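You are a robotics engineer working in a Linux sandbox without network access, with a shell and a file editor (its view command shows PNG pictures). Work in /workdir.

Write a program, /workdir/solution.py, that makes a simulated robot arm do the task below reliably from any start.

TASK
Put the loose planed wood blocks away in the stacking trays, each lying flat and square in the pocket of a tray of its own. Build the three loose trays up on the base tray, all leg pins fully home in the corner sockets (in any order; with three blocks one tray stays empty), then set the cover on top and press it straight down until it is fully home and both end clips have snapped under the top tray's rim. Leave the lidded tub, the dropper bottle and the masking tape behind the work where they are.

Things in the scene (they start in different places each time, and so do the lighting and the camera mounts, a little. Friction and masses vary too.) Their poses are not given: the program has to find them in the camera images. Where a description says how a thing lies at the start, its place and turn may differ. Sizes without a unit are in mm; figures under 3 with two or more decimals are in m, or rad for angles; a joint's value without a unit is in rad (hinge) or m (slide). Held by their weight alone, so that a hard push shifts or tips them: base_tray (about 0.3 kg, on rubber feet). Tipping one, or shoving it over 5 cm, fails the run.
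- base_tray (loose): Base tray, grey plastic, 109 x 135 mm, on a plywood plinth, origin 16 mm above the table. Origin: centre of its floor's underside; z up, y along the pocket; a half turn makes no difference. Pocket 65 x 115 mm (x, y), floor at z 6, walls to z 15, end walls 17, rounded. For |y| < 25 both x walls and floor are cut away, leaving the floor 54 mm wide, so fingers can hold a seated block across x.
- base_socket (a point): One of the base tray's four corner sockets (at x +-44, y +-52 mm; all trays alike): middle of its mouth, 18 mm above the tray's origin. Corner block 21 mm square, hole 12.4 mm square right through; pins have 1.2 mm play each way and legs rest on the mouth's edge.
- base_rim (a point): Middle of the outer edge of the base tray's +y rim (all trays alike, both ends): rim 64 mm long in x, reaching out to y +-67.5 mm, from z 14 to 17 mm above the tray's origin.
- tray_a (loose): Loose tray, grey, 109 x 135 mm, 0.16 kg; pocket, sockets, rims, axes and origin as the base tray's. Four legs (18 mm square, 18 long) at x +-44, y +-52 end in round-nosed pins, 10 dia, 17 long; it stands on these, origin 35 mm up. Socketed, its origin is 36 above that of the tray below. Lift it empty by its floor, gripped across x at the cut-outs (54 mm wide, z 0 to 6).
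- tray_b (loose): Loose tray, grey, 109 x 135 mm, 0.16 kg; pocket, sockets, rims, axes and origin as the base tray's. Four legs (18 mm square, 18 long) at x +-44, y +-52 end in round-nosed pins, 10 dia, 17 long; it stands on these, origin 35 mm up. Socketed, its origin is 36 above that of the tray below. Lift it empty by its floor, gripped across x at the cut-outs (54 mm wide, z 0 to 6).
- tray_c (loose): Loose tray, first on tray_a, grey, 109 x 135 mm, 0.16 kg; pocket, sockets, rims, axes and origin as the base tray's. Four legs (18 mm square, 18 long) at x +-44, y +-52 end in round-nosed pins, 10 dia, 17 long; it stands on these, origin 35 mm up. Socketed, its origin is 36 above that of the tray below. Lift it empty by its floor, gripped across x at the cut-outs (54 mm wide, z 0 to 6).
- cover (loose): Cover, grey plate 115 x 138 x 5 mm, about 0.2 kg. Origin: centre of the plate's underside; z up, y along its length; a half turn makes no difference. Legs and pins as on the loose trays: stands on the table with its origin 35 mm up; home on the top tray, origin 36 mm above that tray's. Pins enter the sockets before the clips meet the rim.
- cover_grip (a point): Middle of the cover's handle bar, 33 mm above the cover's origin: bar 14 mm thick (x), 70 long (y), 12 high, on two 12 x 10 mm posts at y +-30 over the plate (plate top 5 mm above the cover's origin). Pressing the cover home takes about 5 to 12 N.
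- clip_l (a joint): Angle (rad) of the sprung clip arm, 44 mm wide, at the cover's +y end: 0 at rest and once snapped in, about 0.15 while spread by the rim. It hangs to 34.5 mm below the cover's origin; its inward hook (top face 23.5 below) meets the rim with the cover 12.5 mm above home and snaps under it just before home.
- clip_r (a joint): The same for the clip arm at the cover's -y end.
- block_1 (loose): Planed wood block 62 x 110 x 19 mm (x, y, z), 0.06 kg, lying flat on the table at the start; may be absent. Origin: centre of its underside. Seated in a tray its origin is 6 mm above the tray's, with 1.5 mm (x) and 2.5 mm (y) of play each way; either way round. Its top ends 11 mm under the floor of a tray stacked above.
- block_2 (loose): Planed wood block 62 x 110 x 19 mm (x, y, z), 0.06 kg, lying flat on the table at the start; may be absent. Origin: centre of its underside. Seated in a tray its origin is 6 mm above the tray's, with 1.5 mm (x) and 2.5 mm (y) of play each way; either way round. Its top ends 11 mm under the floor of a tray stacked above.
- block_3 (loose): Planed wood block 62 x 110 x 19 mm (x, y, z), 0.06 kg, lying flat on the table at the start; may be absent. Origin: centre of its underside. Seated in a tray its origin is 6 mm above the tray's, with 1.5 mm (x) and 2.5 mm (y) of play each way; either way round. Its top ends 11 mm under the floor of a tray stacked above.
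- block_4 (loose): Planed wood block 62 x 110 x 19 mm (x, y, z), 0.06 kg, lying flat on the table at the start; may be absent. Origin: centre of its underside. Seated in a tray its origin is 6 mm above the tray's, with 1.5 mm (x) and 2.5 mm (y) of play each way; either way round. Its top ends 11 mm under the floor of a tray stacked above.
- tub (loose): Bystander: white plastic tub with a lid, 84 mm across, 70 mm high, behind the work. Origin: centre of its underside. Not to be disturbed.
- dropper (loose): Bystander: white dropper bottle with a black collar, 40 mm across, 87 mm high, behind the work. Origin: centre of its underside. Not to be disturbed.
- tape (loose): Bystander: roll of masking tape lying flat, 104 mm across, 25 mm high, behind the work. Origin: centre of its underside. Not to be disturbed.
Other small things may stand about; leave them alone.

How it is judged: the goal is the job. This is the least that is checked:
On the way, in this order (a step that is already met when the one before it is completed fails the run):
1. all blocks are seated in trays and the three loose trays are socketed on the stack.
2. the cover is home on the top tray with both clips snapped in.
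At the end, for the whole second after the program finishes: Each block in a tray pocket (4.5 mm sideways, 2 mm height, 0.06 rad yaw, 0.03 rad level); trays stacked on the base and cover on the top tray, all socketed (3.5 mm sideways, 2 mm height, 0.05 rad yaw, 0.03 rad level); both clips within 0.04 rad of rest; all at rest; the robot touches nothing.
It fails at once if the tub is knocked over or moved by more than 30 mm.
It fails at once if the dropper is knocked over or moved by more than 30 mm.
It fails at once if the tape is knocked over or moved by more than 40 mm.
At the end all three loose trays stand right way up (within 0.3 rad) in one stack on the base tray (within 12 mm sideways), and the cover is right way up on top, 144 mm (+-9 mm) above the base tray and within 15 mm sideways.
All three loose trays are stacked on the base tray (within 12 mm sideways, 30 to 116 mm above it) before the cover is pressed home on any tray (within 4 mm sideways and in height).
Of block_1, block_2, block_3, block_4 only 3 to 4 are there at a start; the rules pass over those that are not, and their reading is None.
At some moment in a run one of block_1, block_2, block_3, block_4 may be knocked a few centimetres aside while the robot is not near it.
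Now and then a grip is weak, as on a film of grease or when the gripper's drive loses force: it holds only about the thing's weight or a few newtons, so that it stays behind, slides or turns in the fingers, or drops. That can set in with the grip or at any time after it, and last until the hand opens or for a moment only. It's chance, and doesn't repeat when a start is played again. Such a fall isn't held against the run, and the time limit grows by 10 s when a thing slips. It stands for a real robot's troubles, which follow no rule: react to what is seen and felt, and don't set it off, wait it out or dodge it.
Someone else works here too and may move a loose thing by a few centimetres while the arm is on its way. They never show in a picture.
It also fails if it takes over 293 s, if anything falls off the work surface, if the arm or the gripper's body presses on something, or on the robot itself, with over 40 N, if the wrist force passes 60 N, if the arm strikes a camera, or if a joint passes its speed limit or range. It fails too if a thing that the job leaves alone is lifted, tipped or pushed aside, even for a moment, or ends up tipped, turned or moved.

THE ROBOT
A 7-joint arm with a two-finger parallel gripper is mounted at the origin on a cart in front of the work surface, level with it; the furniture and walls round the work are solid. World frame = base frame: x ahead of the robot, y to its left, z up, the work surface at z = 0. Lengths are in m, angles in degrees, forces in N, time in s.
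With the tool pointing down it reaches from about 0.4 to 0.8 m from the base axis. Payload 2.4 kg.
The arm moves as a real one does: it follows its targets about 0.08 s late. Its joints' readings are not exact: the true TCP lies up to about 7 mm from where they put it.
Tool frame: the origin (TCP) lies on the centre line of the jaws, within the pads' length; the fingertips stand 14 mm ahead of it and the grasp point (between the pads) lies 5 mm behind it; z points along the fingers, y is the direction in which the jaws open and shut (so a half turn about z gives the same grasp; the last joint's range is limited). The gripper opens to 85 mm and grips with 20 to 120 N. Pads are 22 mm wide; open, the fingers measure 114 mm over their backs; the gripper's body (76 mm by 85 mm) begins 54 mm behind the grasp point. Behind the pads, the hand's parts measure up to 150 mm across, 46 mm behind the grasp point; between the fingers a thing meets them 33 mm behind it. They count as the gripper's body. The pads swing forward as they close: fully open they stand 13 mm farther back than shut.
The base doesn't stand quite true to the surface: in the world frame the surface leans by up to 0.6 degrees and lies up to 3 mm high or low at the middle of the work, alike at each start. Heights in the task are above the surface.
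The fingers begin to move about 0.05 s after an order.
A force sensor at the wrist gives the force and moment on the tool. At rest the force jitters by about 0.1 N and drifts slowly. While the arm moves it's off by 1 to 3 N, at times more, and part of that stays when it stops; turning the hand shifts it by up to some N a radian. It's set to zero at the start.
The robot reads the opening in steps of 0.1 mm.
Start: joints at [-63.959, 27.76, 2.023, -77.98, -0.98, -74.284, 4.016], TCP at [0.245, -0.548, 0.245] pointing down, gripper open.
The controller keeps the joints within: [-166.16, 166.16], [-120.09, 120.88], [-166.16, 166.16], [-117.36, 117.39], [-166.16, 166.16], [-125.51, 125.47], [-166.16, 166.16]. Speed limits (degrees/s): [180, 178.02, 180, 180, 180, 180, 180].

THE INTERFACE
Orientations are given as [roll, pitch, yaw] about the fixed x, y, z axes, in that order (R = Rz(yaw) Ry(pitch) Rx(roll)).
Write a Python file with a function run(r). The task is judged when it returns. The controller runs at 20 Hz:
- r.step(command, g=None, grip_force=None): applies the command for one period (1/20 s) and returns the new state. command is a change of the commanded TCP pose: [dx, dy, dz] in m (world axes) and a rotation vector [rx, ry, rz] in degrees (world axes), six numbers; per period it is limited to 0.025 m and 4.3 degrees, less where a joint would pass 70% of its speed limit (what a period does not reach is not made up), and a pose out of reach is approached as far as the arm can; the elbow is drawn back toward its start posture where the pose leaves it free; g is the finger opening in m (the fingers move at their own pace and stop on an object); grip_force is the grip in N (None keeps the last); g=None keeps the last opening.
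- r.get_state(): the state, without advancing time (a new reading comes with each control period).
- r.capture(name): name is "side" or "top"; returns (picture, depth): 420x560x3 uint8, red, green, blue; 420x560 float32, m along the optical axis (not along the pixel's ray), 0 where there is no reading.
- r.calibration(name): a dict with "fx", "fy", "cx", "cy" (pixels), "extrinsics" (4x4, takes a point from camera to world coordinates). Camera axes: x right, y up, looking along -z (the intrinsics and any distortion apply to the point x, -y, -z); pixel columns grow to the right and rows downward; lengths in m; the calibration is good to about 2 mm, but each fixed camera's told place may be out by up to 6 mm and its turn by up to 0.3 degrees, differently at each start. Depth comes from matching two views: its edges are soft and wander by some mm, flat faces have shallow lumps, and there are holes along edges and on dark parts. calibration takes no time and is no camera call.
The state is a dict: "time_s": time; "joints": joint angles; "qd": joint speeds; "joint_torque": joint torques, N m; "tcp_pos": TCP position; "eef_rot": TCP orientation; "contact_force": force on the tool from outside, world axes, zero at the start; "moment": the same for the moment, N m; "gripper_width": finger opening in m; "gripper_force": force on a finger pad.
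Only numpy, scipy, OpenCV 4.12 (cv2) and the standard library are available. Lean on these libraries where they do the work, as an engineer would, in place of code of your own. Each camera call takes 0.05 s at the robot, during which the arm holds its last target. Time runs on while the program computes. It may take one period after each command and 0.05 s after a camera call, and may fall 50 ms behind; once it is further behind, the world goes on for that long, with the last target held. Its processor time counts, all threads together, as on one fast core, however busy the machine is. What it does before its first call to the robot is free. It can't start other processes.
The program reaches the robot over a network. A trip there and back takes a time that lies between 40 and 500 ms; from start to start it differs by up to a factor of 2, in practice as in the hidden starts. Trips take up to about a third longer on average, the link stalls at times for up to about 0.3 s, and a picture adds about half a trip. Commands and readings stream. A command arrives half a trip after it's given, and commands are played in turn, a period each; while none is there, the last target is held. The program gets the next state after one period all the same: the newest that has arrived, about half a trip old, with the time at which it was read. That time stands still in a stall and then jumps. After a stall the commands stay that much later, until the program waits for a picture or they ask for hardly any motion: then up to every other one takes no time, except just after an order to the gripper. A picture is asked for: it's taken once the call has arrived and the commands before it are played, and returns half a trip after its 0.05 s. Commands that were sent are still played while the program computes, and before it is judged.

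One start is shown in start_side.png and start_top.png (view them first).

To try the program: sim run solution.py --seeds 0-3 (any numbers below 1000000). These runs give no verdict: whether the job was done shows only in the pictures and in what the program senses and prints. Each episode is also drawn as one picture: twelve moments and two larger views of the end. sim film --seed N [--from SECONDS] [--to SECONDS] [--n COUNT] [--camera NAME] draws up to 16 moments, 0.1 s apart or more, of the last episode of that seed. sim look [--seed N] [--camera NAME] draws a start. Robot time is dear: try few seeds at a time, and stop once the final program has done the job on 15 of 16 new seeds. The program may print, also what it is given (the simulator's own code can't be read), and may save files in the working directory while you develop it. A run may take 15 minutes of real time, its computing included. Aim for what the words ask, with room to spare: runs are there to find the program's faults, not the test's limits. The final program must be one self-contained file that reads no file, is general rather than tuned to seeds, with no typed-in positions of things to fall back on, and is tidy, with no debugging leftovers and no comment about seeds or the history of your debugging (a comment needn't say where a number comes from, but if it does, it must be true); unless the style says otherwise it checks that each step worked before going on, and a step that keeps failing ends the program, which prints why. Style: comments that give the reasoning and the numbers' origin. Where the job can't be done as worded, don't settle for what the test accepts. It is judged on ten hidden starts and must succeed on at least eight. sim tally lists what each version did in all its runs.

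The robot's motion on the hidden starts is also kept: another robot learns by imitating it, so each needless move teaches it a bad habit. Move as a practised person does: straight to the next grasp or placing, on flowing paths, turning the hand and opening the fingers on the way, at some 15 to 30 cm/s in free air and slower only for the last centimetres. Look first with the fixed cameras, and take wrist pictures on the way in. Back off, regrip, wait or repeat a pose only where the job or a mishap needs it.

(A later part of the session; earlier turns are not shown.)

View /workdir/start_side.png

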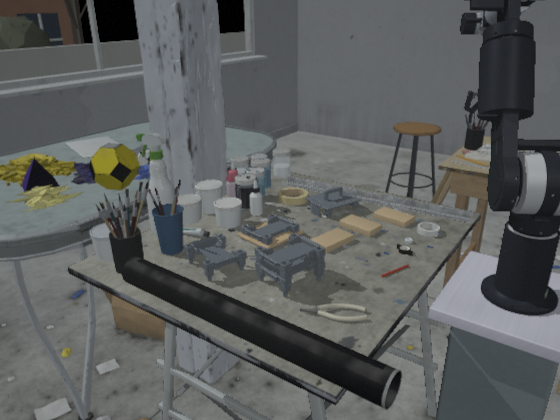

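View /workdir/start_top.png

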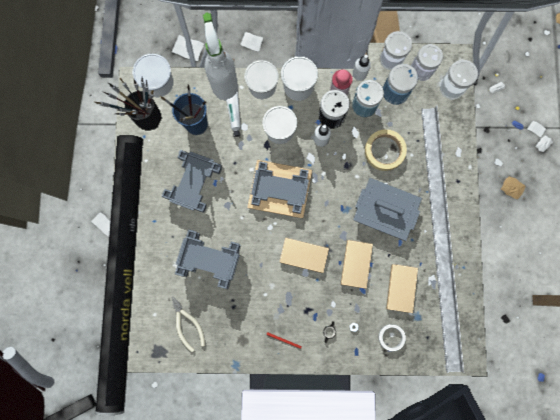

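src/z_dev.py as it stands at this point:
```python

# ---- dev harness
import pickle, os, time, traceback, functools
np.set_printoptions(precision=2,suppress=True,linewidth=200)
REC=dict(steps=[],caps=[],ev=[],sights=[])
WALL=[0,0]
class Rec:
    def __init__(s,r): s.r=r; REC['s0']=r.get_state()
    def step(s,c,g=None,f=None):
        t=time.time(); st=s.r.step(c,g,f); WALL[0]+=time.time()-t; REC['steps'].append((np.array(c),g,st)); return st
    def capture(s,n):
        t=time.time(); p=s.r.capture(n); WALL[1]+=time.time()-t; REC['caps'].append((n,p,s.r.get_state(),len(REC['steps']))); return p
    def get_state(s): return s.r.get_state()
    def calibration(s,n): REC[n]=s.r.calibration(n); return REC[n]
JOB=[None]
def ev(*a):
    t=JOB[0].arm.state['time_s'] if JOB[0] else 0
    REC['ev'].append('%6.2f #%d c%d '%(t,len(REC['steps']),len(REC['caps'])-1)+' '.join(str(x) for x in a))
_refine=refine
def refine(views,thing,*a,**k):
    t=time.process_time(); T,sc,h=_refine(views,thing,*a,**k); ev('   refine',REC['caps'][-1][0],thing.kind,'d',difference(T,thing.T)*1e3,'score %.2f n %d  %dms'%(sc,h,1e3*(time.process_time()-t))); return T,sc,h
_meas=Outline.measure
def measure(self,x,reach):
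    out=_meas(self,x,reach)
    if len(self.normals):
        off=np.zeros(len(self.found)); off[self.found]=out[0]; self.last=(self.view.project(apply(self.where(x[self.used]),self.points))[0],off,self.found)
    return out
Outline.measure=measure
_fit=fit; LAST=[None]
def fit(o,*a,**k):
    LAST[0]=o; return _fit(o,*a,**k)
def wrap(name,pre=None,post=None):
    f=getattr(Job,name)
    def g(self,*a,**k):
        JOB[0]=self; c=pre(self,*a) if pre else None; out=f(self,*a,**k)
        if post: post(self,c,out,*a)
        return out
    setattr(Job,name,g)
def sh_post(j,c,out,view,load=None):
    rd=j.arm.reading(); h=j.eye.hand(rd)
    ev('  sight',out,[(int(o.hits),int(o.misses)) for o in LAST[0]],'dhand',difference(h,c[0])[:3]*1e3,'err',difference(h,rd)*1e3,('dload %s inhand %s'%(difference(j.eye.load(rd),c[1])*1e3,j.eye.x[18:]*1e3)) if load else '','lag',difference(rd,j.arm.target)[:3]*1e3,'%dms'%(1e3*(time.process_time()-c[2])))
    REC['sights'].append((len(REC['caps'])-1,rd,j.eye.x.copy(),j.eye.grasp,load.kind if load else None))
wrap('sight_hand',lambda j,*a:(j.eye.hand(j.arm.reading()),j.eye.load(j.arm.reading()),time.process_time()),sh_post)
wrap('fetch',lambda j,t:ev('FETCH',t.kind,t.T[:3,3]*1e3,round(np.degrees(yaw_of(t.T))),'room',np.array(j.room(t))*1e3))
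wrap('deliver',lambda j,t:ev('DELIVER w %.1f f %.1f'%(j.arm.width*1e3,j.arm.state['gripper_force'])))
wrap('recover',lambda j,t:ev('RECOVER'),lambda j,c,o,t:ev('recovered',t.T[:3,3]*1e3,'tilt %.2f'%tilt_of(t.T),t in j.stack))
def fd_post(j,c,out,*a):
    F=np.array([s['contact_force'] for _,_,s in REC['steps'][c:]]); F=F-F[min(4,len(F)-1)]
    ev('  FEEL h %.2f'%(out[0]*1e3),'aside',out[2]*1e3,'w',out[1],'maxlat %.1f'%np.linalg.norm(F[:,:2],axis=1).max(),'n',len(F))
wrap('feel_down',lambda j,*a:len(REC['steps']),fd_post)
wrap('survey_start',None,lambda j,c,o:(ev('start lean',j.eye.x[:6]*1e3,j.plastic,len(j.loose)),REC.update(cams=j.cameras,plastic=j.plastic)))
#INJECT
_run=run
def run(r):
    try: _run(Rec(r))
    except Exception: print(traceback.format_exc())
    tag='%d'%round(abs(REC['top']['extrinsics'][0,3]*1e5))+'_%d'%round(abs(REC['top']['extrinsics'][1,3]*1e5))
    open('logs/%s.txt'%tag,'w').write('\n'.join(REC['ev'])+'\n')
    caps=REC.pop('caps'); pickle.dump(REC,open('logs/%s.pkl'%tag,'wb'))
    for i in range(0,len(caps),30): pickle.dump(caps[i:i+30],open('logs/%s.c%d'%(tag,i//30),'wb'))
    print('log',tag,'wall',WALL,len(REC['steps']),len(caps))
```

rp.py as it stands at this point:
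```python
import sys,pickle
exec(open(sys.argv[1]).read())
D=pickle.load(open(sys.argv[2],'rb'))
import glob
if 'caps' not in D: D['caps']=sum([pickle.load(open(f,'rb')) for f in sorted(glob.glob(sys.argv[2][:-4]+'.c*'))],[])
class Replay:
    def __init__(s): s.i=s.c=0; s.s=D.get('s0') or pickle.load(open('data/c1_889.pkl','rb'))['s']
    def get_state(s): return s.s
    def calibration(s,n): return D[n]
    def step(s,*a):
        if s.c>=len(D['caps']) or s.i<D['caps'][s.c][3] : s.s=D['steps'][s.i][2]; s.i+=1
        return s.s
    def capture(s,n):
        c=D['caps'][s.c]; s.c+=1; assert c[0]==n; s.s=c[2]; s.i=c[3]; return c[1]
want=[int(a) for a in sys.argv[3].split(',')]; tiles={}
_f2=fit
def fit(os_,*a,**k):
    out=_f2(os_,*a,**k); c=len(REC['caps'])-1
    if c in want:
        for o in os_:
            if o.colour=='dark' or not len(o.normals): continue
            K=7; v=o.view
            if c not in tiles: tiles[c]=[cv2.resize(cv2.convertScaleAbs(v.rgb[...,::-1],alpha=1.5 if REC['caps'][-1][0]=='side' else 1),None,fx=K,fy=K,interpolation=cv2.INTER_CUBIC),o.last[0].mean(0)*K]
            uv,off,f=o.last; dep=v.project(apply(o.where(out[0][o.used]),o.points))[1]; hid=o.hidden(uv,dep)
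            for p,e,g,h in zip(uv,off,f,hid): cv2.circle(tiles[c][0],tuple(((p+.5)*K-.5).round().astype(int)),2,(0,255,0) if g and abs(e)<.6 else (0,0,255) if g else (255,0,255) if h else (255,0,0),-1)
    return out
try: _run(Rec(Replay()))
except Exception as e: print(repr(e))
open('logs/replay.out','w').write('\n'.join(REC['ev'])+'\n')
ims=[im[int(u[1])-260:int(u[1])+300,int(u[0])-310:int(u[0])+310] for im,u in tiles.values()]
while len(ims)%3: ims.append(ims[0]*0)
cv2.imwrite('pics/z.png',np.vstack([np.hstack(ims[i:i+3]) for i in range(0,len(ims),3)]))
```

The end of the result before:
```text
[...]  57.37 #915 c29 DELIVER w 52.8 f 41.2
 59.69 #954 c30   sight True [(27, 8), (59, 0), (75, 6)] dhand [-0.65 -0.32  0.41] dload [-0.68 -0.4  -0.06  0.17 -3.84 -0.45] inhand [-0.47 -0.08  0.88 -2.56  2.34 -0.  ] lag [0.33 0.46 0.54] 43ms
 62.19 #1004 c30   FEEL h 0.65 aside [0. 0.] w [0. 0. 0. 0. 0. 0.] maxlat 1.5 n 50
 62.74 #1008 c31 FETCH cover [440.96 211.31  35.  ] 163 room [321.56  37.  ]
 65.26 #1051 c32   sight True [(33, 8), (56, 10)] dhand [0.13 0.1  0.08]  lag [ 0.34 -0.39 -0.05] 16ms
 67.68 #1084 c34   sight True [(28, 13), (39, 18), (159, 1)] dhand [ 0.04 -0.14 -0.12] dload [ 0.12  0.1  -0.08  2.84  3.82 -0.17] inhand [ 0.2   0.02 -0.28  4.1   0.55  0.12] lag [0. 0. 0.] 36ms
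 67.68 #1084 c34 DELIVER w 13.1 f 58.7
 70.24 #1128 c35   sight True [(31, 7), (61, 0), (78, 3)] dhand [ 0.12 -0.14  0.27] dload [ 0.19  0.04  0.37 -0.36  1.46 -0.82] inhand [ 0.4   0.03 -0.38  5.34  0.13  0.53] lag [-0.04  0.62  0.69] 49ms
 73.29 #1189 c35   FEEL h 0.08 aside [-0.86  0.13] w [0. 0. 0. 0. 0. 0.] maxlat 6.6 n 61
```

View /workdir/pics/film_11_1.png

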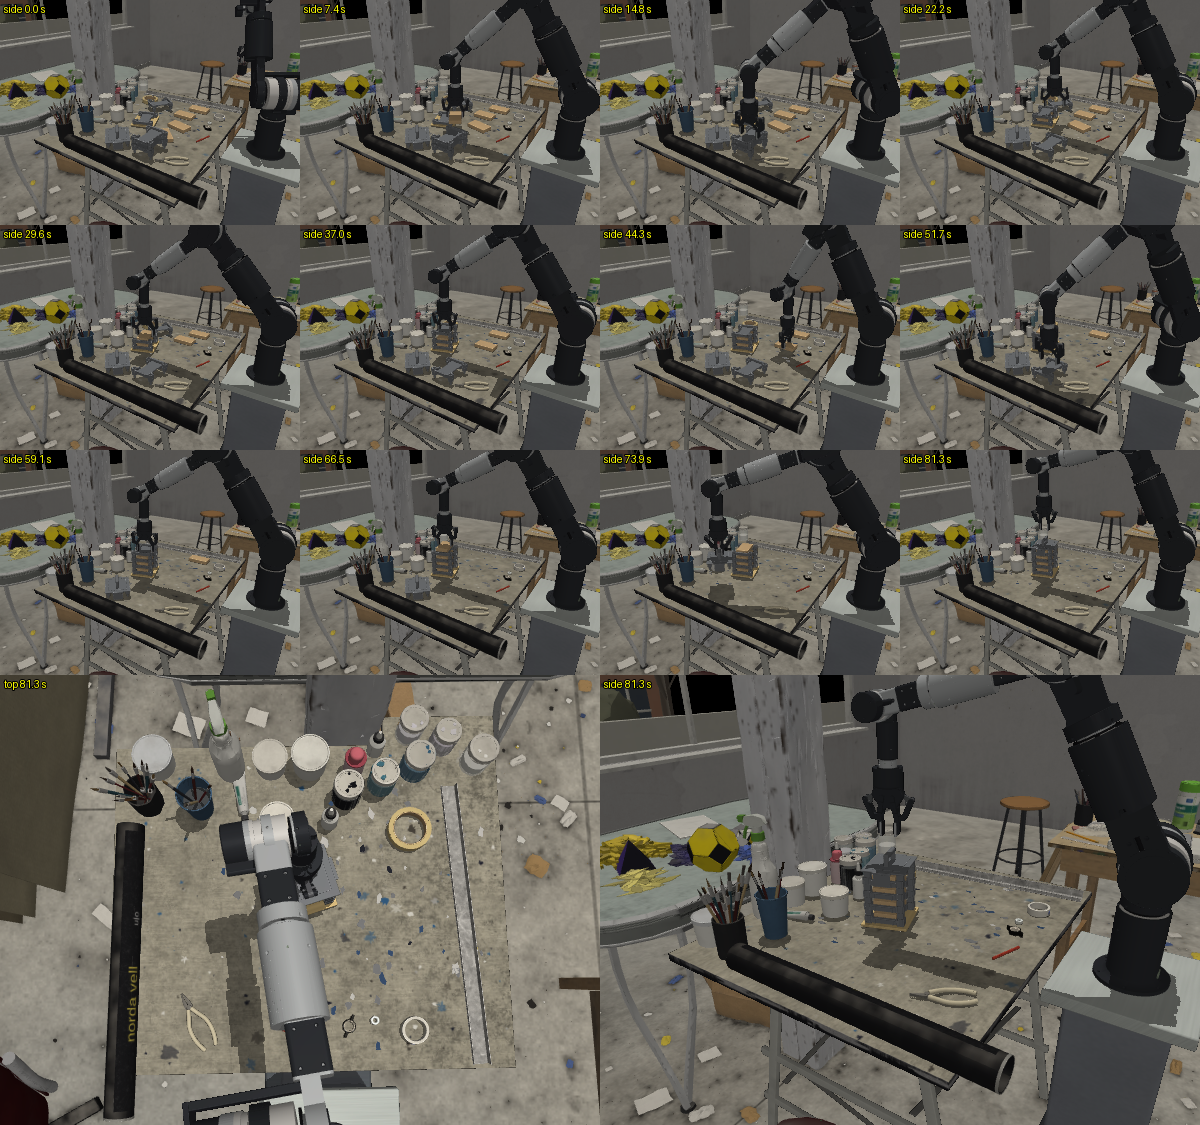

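```bash
cd /workdir; cat > st.py <<'E'
import pickle,sys,numpy as np
np.set_printoptions(precision=2,suppress=True,linewidth=200)
steps=pickle.load(open('logs/%s.pkl'%sys.argv[1],'rb'))['steps']
F=np.array([s['contact_force'] for _,_,s in steps]); T=np.array([s['time_s'] for _,_,s in steps]); n=np.linalg.norm(F,axis=1)
print([(T[i].round(1).item(),n[i].round().item()) for i in range(5,len(n)-1) if n[i]>8 and n[i]>=max(n[i-5:i+5])])
for r in sys.argv[2:]:
  for c,g,s in steps[slice(*map(int,r.split(':')))]: print('%.2f'%s['time_s'],c[:3]*1e3,g and round(g,4),s['tcp_pos']*1e3,s['contact_force'],s['moment'],'%.1f %.1f'%(s['gripper_width']*1e3,s['gripper_force']))
  print()
E
python3 st.py 39280_6160 86:100 100:186:4 1054:1134:4 1262:1316; python3 st.py 37895_5382 1145:1196:2
sed -i "s/if o.colour=='dark' or not len/if not len/" rp.py; python3 rp.py dev.py logs/37895_5382.pkl 2,7,10,22,32,35
```

View /workdir/pics/z.png

```text
[(6.1, 13.0), (15.6, 9.0), (20.8, 15.0), (24.9, 19.0), (29.3, 14.0), (38.2, 14.0), (48.7, 12.0), (58.6, 16.0), (68.0, 20.0), (77.2, 11.0), (78.4, 32.0)]
5.35 [ 0.    0.   -0.16] None [437.5  141.51  22.47] [ 0.29 -0.04  0.04] [-0.   -0.01  0.01] 84.0 0.0
5.40 [0. 0. 0.] None [437.31 141.33  20.11] [ 0.19  0.04 -0.32] [-0.01 -0.    0.01] 84.0 0.0
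5.46 [0. 0. 0.] 0.067 [436.87 141.05  18.07] [ 0.24  0.2  -0.25] [-0.   -0.    0.01] 84.0 0.0
5.78 [0. 0. 0.] 0.065 [436.53 140.86  16.83] [ 0.24  0.33 -0.05] [0.   0.02 0.01] 67.3 0.0
5.84 [0. 0. 0.] 0.063 [436.54 140.86  16.83] [0.34 0.22 0.07] [0.02 0.   0.  ] 67.0 0.0
5.90 [0. 0. 0.] 0.061 [436.54 140.86  16.83] [0.24 0.33 0.11] [-0.02 -0.   -0.  ] 67.0 0.0
5.95 [0. 0. 0.] 0.059 [436.54 140.86  16.83] [0.18 0.36 0.02] [ 0. -0. -0.] 67.0 0.0
6.00 [0. 0. 0.] 0.057 [436.52 140.9   16.83] [0.   0.15 0.11] [0.01 0.01 0.  ] 65.1 0.0
6.05 [0. 0. 0.] 0.055 [436.45 140.93  16.84] [0.06 0.25 0.08] [-0.01  0.02  0.01] 63.1 0.0
6.10 [0. 0. 0.] 0.053 [436.55 140.93  17.01] [-0.67  1.39 12.93] [0.16 0.2  0.01] 61.5 22.2
6.15 [0. 0. 0.] 0.05 [436.55 140.93  17.09] [-0.48  1.85 12.61] [0.25 0.2  0.01] 61.3 29.8
6.47 [0.   0.   0.17] None [436.48 140.88  17.14] [1.37 1.25 5.58] [ 0.08 -0.09 -0.01] 61.3 31.2
6.48 [0.   0.   0.52] None [436.48 140.88  17.14] [1.33 1.22 5.49] [ 0.08 -0.09  0.01] 61.3 31.2
6.58 [ 0.04 -0.02  1.29] None [436.48 140.88  17.14] [1.17 1.23 5.62] [ 0.08 -0.1  -0.  ] 61.3 31.2

6.62 [ 0.09 -0.04  2.41] None [436.48 140.88  17.14] [1.3  1.05 5.55] [ 0.08 -0.12 -0.01] 61.3 31.2
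6.83 [ 3.86 -1.89  7.  ] None [434.7  140.05  19.34] [-0.14  0.4  -1.48] [-0.01  0.03  0.01] 61.2 32.6
6.99 [11.13 -5.46  4.84] None [438.22 139.56  33.69] [-0.38  0.66 -1.24] [0.02 0.03 0.01] 61.2 32.7
7.20 [12.27 -6.02  1.03] None [464.67 128.48  62.91] [-1.15  1.2  -0.39] [0.02 0.05 0.01] 61.2 32.7
7.42 [ 9.35 -4.59 -1.18] None [519.37 102.16  79.1 ] [ 0.09  0.07 -0.01] [-0.01  0.01  0.01] 61.8 8.1
7.62 [ 5.27 -2.59 -2.24] None [562.67  79.99  78.22] [-0.83 -0.03 -0.49] [ 0.01 -0.   -0.  ] 61.8 7.9
7.81 [ 0.83 -0.41 -1.87] None [591.76  64.09  72.31] [-0.08  0.07  0.43] [-0.05 -0.01  0.  ] 61.8 7.9
8.03 [0. 0. 0.] None [606.42  57.13  61.09] [-0.05  0.4  -0.34] [-0.02 -0.01  0.  ] 61.8 7.9
8.48 [ 0.41  0.47 -0.65] None [608.04  57.02  56.85] [-0.12  0.04 -0.47] [-0.02 -0.   -0.02] 61.8 7.9
8.72 [ 0.    0.   -0.44] None [609.55  58.34  55.68] [-0.02  0.06 -0.39] [-0.    0.01 -0.01] 61.8 7.9
8.93 [ 0.    0.   -0.65] None [609.65  58.56  52.88] [-0.4   0.01 -0.45] [-0.03  0.   -0.01] 61.8 7.9
9.10 [ 0.    0.   -0.65] None [609.63  58.49  50.71] [-0.1  -0.14 -0.39] [-0.01 -0.01 -0.01] 61.8 7.9
9.30 [ 0.    0.   -0.65] None [609.57  58.53  47.98] [ 0.04  0.23 -0.31] [-0.01 -0.    0.01] 61.8 7.9
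9.51 [ 0.    0.   -0.65] None [609.58  58.54  45.33] [-0.04 -0.05 -0.43] [-0.01  0.   -0.  ] 61.8 7.9
9.72 [ 0.    0.   -0.49] None [609.61  58.54  42.88] [ 0.11 -0.12 -0.33] [-0.01  0.    0.02] 61.8 7.9
9.93 [ 0.    0.   -0.35] None [609.55  58.55  40.24] [-0.22  0.02 -0.43] [ 0.    0.01 -0.  ] 61.8 7.9
10.12 [ 0.    0.   -0.35] None [609.59  58.49  38.53] [-0.33 -0.07  1.07] [-0.02  0.07  0.01] 61.8 8.2
10.32 [ 0.    0.   -0.35] None [609.64  58.51  37.17] [-0.15 -0.26  0.97] [-0.01  0.05  0.01] 61.8 7.9
10.52 [ 0.    0.   -0.35] None [609.64  58.55  35.75] [-0.06 -0.2   0.93] [-0.02 -0.    0.  ] 61.8 7.9
10.70 [ 0.    0.   -0.35] None [609.63  58.57  34.44] [-0.09 -0.07  0.99] [-0.01 -0.02 -0.01] 61.9 7.9
10.93 [ 0.    0.   -0.14] None [609.64  58.58  32.86] [ 0.17 -0.01  0.88] [ 0.01 -0.03  0.01] 61.9 7.9
11.11 [0. 0. 0.] None [609.64  58.58  31.6 ] [0.28 0.15 0.87] [ 0.03 -0.09  0.01] 61.9 7.9

63.74 [0.   0.   0.54] None [ 419.52 -234.32   13.28] [-0.62  1.85  7.12] [0.36 0.24 0.02] 61.2 32.8
63.96 [0.16 0.25 5.2 ] None [ 419.53 -234.32   13.32] [0.23 0.97 0.68] [0.05 0.04 0.03] 61.2 32.4
64.15 [ 2.32  3.65 10.28] None [ 418.16 -233.49   19.3 ] [-0.38  1.4  -1.05] [ 0.01 -0.    0.  ] 61.2 32.7
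64.35 [5.31 8.34 9.84] None [ 421.61 -229.36   49.35] [-0.57  1.35 -0.63] [-0.04  0.02  0.02] 61.2 32.7
64.56 [ 6.44 10.12  7.21] None [ 437.24 -206.45   94.32] [ 0.4   0.04 -0.81] [-0.05  0.02  0.01] 61.2 32.7
64.75 [ 6.95 10.92  5.34] None [ 460.05 -170.97  128.44] [ 0.81  0.42 -0.54] [-0.01  0.    0.01] 61.2 32.7
64.92 [ 7.24 11.37  3.76] None [ 482.04 -136.08  150.54] [1.09 0.17 0.44] [-0.01  0.01 -0.  ] 61.2 32.7
65.12 [ 7.41 11.64  2.1 ] None [511.49 -90.01 172.54] [ 0.53 -0.15 -0.13] [0. 0. 0.] 61.2 32.7
65.35 [ 6.36  9.99 -0.19] None [544.26 -38.29 187.28] [ 0.69 -0.14 -0.52] [0.01 0.02 0.02] 61.2 32.7
65.56 [ 3.88  6.1  -2.61] None [574.33   8.98 192.61] [ 0.94  0.51 -0.77] [-0.01 -0.01 -0.01] 61.2 32.7
65.74 [ 0.74  1.16 -3.06] None [594.69  41.   188.5 ] [0.77 0.33 0.44] [ 0.02 -0.01 -0.  ] 61.2 32.7
65.96 [ 0.02  0.03 -0.42] None [605.8   58.36 174.7 ] [ 0.43 -0.05 -0.82] [ 0.03  0.   -0.  ] 61.2 32.7
66.43 [ 0.04 -0.09  0.  ] None [607.22  60.88 165.44] [-0.01 -0.17 -0.3 ] [-0.02  0.02 -0.  ] 60.6 36.1
66.65 [0. 0. 0.] None [607.31  60.58 164.23] [-0.02 -0.06 -0.46] [-0.01  0.   -0.  ] 60.6 36.1
66.85 [ 0.    0.   -0.65] None [606.9   60.33 164.51] [-0.3  -0.27 -0.44] [-0.02  0.   -0.  ] 60.6 36.1
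67.04 [ 0.    0.   -0.65] None [607.4   60.49 163.91] [-0.19 -0.26 -0.27] [-0.02  0.01 -0.  ] 60.6 36.1
67.22 [ 0.    0.   -0.24] None [607.36  60.45 162.04] [ 0.05 -0.31 -0.36] [-0.01  0.03  0.  ] 60.6 36.1
67.43 [ 0.    0.   -0.65] None [607.33  60.45 159.44] [-0.08 -0.33 -0.45] [-0.02  0.01 -0.02] 60.6 36.1
67.65 [ 0.   0.  -0.5] None [607.31  60.45 156.91] [-0.22 -0.22 -0.28] [ 0.    0.01 -0.  ] 60.6 36.1
67.84 [ 0.    0.   -0.35] None [607.22  60.44 154.32] [-0.59  0.15  5.09] [-0.02  0.26  0.01] 60.6 36.7

76.01 [ 0.    0.   -0.44] None [607.24  61.23 204.14] [-0.28 -0.19 -1.42] [-0.01  0.02 -0.  ] 13.0 58.4
76.06 [ 0.    0.   -0.44] None [607.26  61.23 203.68] [-0.11 -0.16 -1.48] [ 0.    0.02 -0.01] 13.0 58.4
76.11 [ 0.    0.   -0.46] None [607.27  61.23 203.21] [-0.17 -0.06 -1.29] [-0.01  0.   -0.01] 13.0 58.4
76.15 [ 0.    0.   -0.47] None [607.28  61.24 202.82] [-0.11 -0.12 -1.27] [-0.01  0.02 -0.  ] 13.0 58.4
76.19 [ 0.    0.   -0.39] None [607.28  61.24 202.43] [ 0.03 -0.12 -1.59] [-0.03  0.02 -0.  ] 13.0 58.4
76.25 [ 0.    0.   -0.39] None [607.27  61.24 201.79] [-0.15 -0.14 -1.45] [-0.01  0.    0.01] 13.0 58.4
76.29 [ 0.    0.   -0.63] None [607.27  61.24 201.3 ] [-0.11 -0.11 -1.33] [0.   0.01 0.01] 13.0 58.4
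76.35 [ 0.   0.  -0.5] None [607.26  61.25 200.57] [-0.1  -0.17 -1.48] [0.   0.01 0.01] 13.0 58.4
76.40 [ 0.    0.   -0.65] None [607.24  61.25 199.97] [-0.17 -0.05 -1.45] [-0.01  0.02  0.  ] 13.0 58.4
76.46 [ 0.    0.   -0.65] None [607.21  61.24 199.34] [-0.03 -0.14 -1.32] [-0.03 -0.01  0.01] 13.0 58.4
76.51 [ 0.    0.   -0.65] None [607.26  61.2  198.8 ] [ 0.1  -0.16 -1.1 ] [-0.04 -0.01  0.01] 13.0 58.4
76.56 [ 0.    0.   -0.56] None [607.27  61.16 198.22] [ 0.11 -0.31 -1.03] [-0.09 -0.02  0.  ] 13.0 58.4
76.61 [ 0.    0.   -0.59] None [607.27  61.15 197.61] [ 0.05 -0.29 -0.85] [-0.04 -0.    0.01] 13.0 58.4
76.66 [ 0.    0.   -0.62] None [607.28  61.17 196.96] [-0.16 -0.09 -0.63] [-0.05 -0.01  0.01] 13.0 58.4
76.70 [ 0.    0.   -0.65] None [607.28  61.18 196.42] [ 0.03 -0.29 -0.41] [-0.06 -0.01  0.03] 13.0 58.5
76.73 [ 0.    0.   -0.57] None [607.28  61.18 196.  ] [-0.02 -0.47 -0.32] [-0.07  0.01  0.02] 13.0 58.5
76.80 [ 0.    0.   -0.43] None [607.29  61.19 195.23] [ 0.15 -0.25  0.05] [-0.05  0.01  0.01] 13.0 58.5
76.86 [ 0.    0.   -0.65] None [607.29  61.2  194.68] [-0.03 -0.49  0.58] [-0.07  0.03  0.02] 13.0 58.6
76.91 [ 0.    0.   -0.65] None [607.34  61.19 194.19] [ 0.14 -0.37  1.08] [-0.05  0.01  0.01] 13.0 58.6
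76.95 [ 0.    0.   -0.61] None [607.37  61.2  193.72] [ 0.05 -0.07  1.27] [-0.04  0.01  0.02] 13.0 58.7
77.01 [ 0.    0.   -0.48] None [607.38  61.21 193.1 ] [-0.09 -0.14  2.01] [-0.04  0.01  0.03] 13.0 58.7
77.03 [ 0.    0.   -0.65] None [607.38  61.21 192.86] [-0.09 -0.17  2.26] [-0.06  0.02  0.03] 13.0 58.8
77.08 [ 0.    0.   -0.29] None [607.42  61.22 192.36] [-0.31 -0.2   2.97] [-0.04  0.04  0.04] 13.0 58.9
77.15 [ 0.    0.   -0.55] None [607.5   61.16 191.7 ] [-0.41 -0.48  6.96] [0.01 0.11 0.03] 13.0 59.6
77.21 [ 0.    0.   -0.65] None [607.67  61.   191.57] [-1.26 -0.51 11.25] [-0.    0.28  0.03] 13.0 60.0
77.26 [-0.02 -0.01 -0.65] None [607.74  60.99 191.12] [-0.81 -0.22  1.39] [-0.11  0.04  0.  ] 13.0 58.8
77.28 [-0.01 -0.    0.  ] None [607.74  61.08 190.67] [-0.58 -0.01  3.41] [-0.2   0.02  0.02] 13.0 59.0
77.33 [ 0.    0.   -0.42] None [607.55  61.18 189.8 ] [ 0.42 -0.4  -0.98] [-0.08 -0.1   0.02] 13.0 58.5
77.40 [ 0.    0.   -0.56] None [607.05  61.31 188.17] [ 0.13 -0.37 -0.48] [-0.1  -0.07  0.04] 13.0 58.7
77.45 [ 0.    0.   -0.35] None [606.91  61.15 187.29] [ 0.14 -1.26 -1.55] [-0.31 -0.09  0.01] 13.0 58.6
77.51 [ 0.   -0.02 -0.35] None [606.78  60.95 186.57] [-0.48  0.21 -1.83] [ 0.06  0.05 -0.01] 13.0 58.5
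77.53 [ 0.    0.   -0.35] None [606.7   61.02 186.41] [-0.36 -0.01 -1.21] [-0.01  0.    0.01] 13.0 58.6
77.58 [ 0.    0.   -0.35] None [606.75  61.27 186.21] [-0.29 -0.17 -1.32] [-0.01  0.01 -0.  ] 13.0 58.5
77.66 [ 0.    0.   -0.35] None [606.95  61.51 185.83] [-0.   -0.17 -1.3 ] [-0.01  0.01  0.01] 13.0 58.6
77.70 [ 0.    0.   -0.35] None [606.99  61.46 185.6 ] [-0.22 -0.32 -1.25] [-0.02  0.02 -0.01] 13.0 58.6
77.74 [ 0.    0.   -0.35] None [607.03  61.39 185.38] [-0.07 -0.61 -0.78] [-0.    0.01  0.  ] 13.0 58.7
77.80 [ 0.    0.   -0.35] None [607.11  61.28 185.21] [-0.57 -0.14  2.03] [0.09 0.14 0.01] 13.0 59.0
77.86 [ 0.    0.   -0.35] None [607.17  61.28 185.18] [-1.64  0.06  5.25] [0.1  0.33 0.01] 13.0 59.5
77.91 [-0.04  0.   -0.35] None [607.22  61.27 185.14] [-2.34  0.3   8.26] [0.14 0.5  0.02] 13.0 59.9
77.96 [-0.07  0.01 -0.35] None [607.27  61.26 185.11] [-3.21  0.45 11.14] [ 0.15  0.61 -0.  ] 13.0 60.3
78.01 [-0.1   0.02 -0.35] None [607.32  61.26 185.08] [-3.97  0.48 13.62] [0.19 0.75 0.  ] 13.0 60.6
78.06 [-0.13  0.02 -0.35] None [607.36  61.26 185.05] [-4.65  0.61 16.25] [0.2  0.87 0.01] 13.0 60.9
78.11 [-0.16  0.03 -0.35] None [607.4   61.25 185.02] [-5.47  0.6  19.04] [ 0.21  1.   -0.  ] 13.0 61.3
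78.15 [-0.19  0.03 -0.35] None [607.44  61.25 184.99] [-5.95  0.78 21.71] [0.25 1.11 0.01] 13.0 61.7
78.21 [-0.21  0.03 -0.35] None [607.49  61.25 184.95] [-6.71  0.92 24.9 ] [ 0.24  1.24 -0.  ] 13.0 62.1
78.26 [0.   0.   4.38] None [607.5   61.25 184.93] [-6.87  0.79 26.22] [ 0.26  1.29 -0.  ] 13.0 62.3
78.28 [0. 0. 0.] 0.03 [607.5   61.24 184.93] [-6.86  0.82 26.91] [ 0.27  1.3  -0.01] 13.0 62.3
78.35 [0. 0. 0.] None [607.51  61.24 184.9 ] [-7.07  0.83 29.19] [ 0.26  1.32 -0.02] 13.0 62.6
78.40 [0. 0. 0.] None [607.51  61.24 184.88] [-7.1   0.92 30.7 ] [ 0.25  1.31 -0.01] 13.0 62.8
78.46 [0. 0. 0.] None [607.36  61.29 185.08] [-3.77  0.01 13.23] [ 0.11  0.79 -0.01] 13.0 60.4
78.79 [0.   0.   0.21] None [606.43  61.34 184.7 ] [ 0.01 -0.07  0.39] [-0.02  0.   -0.02] 30.0 0.0
78.83 [0.   0.   0.57] None [606.39  61.33 184.69] [-0.08 -0.11  0.42] [-0.01  0.01 -0.  ] 30.0 0.0
78.90 [0.   0.   1.29] None [606.33  61.32 184.7 ] [-0.12 -0.18  0.43] [-0.01 -0.    0.01] 30.0 0.0
78.95 [0.   0.   2.34] None [606.28  61.31 184.7 ] [-0.02 -0.16  0.61] [-0.01 -0.01  0.01] 30.0 0.0

[(10.8, 18.0), (21.5, 21.0), (26.3, 16.0), (32.0, 14.0), (42.6, 20.0), (47.3, 14.0), (52.6, 15.0), (57.0, 11.0), (62.4, 13.0), (73.4, 31.0)]
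71.14 [ 0.    0.   -0.63] None [638.81  36.93 200.93] [-0.58  0.58 -2.44] [ 0.01  0.02 -0.02] 13.1 58.4
71.24 [ 0.    0.   -0.65] None [638.76  36.93 199.96] [-0.65  0.71 -2.22] [-0.01  0.01  0.  ] 13.1 58.4
71.33 [ 0.    0.   -0.41] None [638.89  36.94 199.11] [-0.45  0.58 -2.21] [-0.02 -0.    0.  ] 13.1 58.4
71.45 [ 0.    0.   -0.65] None [638.82  36.94 197.56] [-0.87  0.88 -2.2 ] [-0.02  0.    0.  ] 13.1 58.4
71.55 [ 0.    0.   -0.65] None [638.79  36.99 196.38] [-0.39  0.77 -2.  ] [ 0.03  0.01 -0.02] 13.1 58.4
71.65 [ 0.    0.   -0.53] None [638.87  36.97 195.63] [-0.62  0.79 -1.42] [ 0.03 -0.01  0.  ] 13.1 58.4
71.73 [ 0.   0.  -0.5] None [638.94  36.95 194.76] [-0.58  0.77 -1.14] [ 0.03  0.01 -0.01] 13.1 58.4
71.85 [ 0.    0.   -0.65] None [638.93  36.93 193.25] [-0.5   0.93 -0.53] [ 0.04 -0.01 -0.02] 13.1 58.5
71.90 [ 0.    0.   -0.25] None [638.92  36.93 192.69] [-0.51  0.99 -0.07] [ 0.02 -0.01 -0.01] 13.1 58.5
72.03 [ 0.    0.   -0.65] None [638.97  36.93 191.58] [-0.63  0.92  0.88] [ 0.04  0.02 -0.02] 13.1 58.7
72.10 [ 0.    0.   -0.23] None [639.03  36.92 190.95] [-0.49  0.85  1.53] [ 0.05  0.01 -0.01] 13.1 58.8
72.23 [ 0.    0.   -0.65] None [639.11  36.88 189.75] [-0.14  0.91  1.14] [-0.06 -0.01 -0.02] 13.1 58.7
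72.33 [ 0.    0.   -0.65] None [638.79  36.9  188.01] [-0.26  0.62 -1.09] [-0.01 -0.05 -0.01] 13.1 58.5
72.45 [ 0.    0.   -0.35] None [638.52  36.94 186.56] [-0.48  0.81 -1.16] [ 0.01 -0.   -0.02] 13.1 58.5
72.50 [ 0.    0.   -0.35] None [638.55  36.94 186.17] [-0.5   0.4  -3.04] [-0.21  0.07  0.01] 13.1 58.4
72.65 [ 0.    0.   -0.35] None [638.63  36.95 184.51] [-0.4   0.8  -2.42] [0.   0.01 0.  ] 13.1 58.5
72.75 [ 0.    0.   -0.35] None [638.73  36.91 183.89] [-0.69  0.37 -0.52] [0.05 0.07 0.01] 13.1 58.8
72.80 [ 0.    0.   -0.35] None [638.8   36.89 183.77] [-0.91  0.29  0.28] [0.06 0.14 0.02] 13.1 58.9
72.93 [-0.04  0.01 -0.35] None [638.96  36.84 183.65] [-2.82  0.69  7.98] [0.15 0.5  0.03] 13.1 59.9
73.04 [-0.09  0.01 -0.35] None [639.05  36.82 183.58] [-4.3   1.09 13.48] [0.21 0.75 0.03] 13.1 60.6
73.15 [-0.15  0.02 -0.35] None [639.14  36.8  183.53] [-5.69  1.19 18.4 ] [0.27 1.02 0.02] 13.1 61.2
73.24 [-0.21  0.03 -0.35] None [639.21  36.78 183.47] [-6.76  1.59 23.28] [0.31 1.2  0.03] 13.1 61.8
73.33 [0. 0. 0.] 0.03 [639.26  36.77 183.43] [-7.45  1.59 26.24] [0.3  1.32 0.02] 13.1 62.3
73.45 [0. 0. 0.] None [639.27  36.76 183.39] [-7.6   1.61 29.74] [0.32 1.39 0.02] 13.1 62.7
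73.88 [0.   0.   0.21] None [638.14  37.11 183.31] [-0.48  0.63  0.13] [0.   0.02 0.01] 30.0 0.0
74.03 [0.   0.   1.29] None [638.03  37.03 183.32] [-0.5   0.71  0.11] [-0.02  0.01  0.  ] 30.0 0.0

5.8 s: a block has moved by 19 mm
Done: the blocks are in their trays, the trays stacked and the cover pressed home.
```

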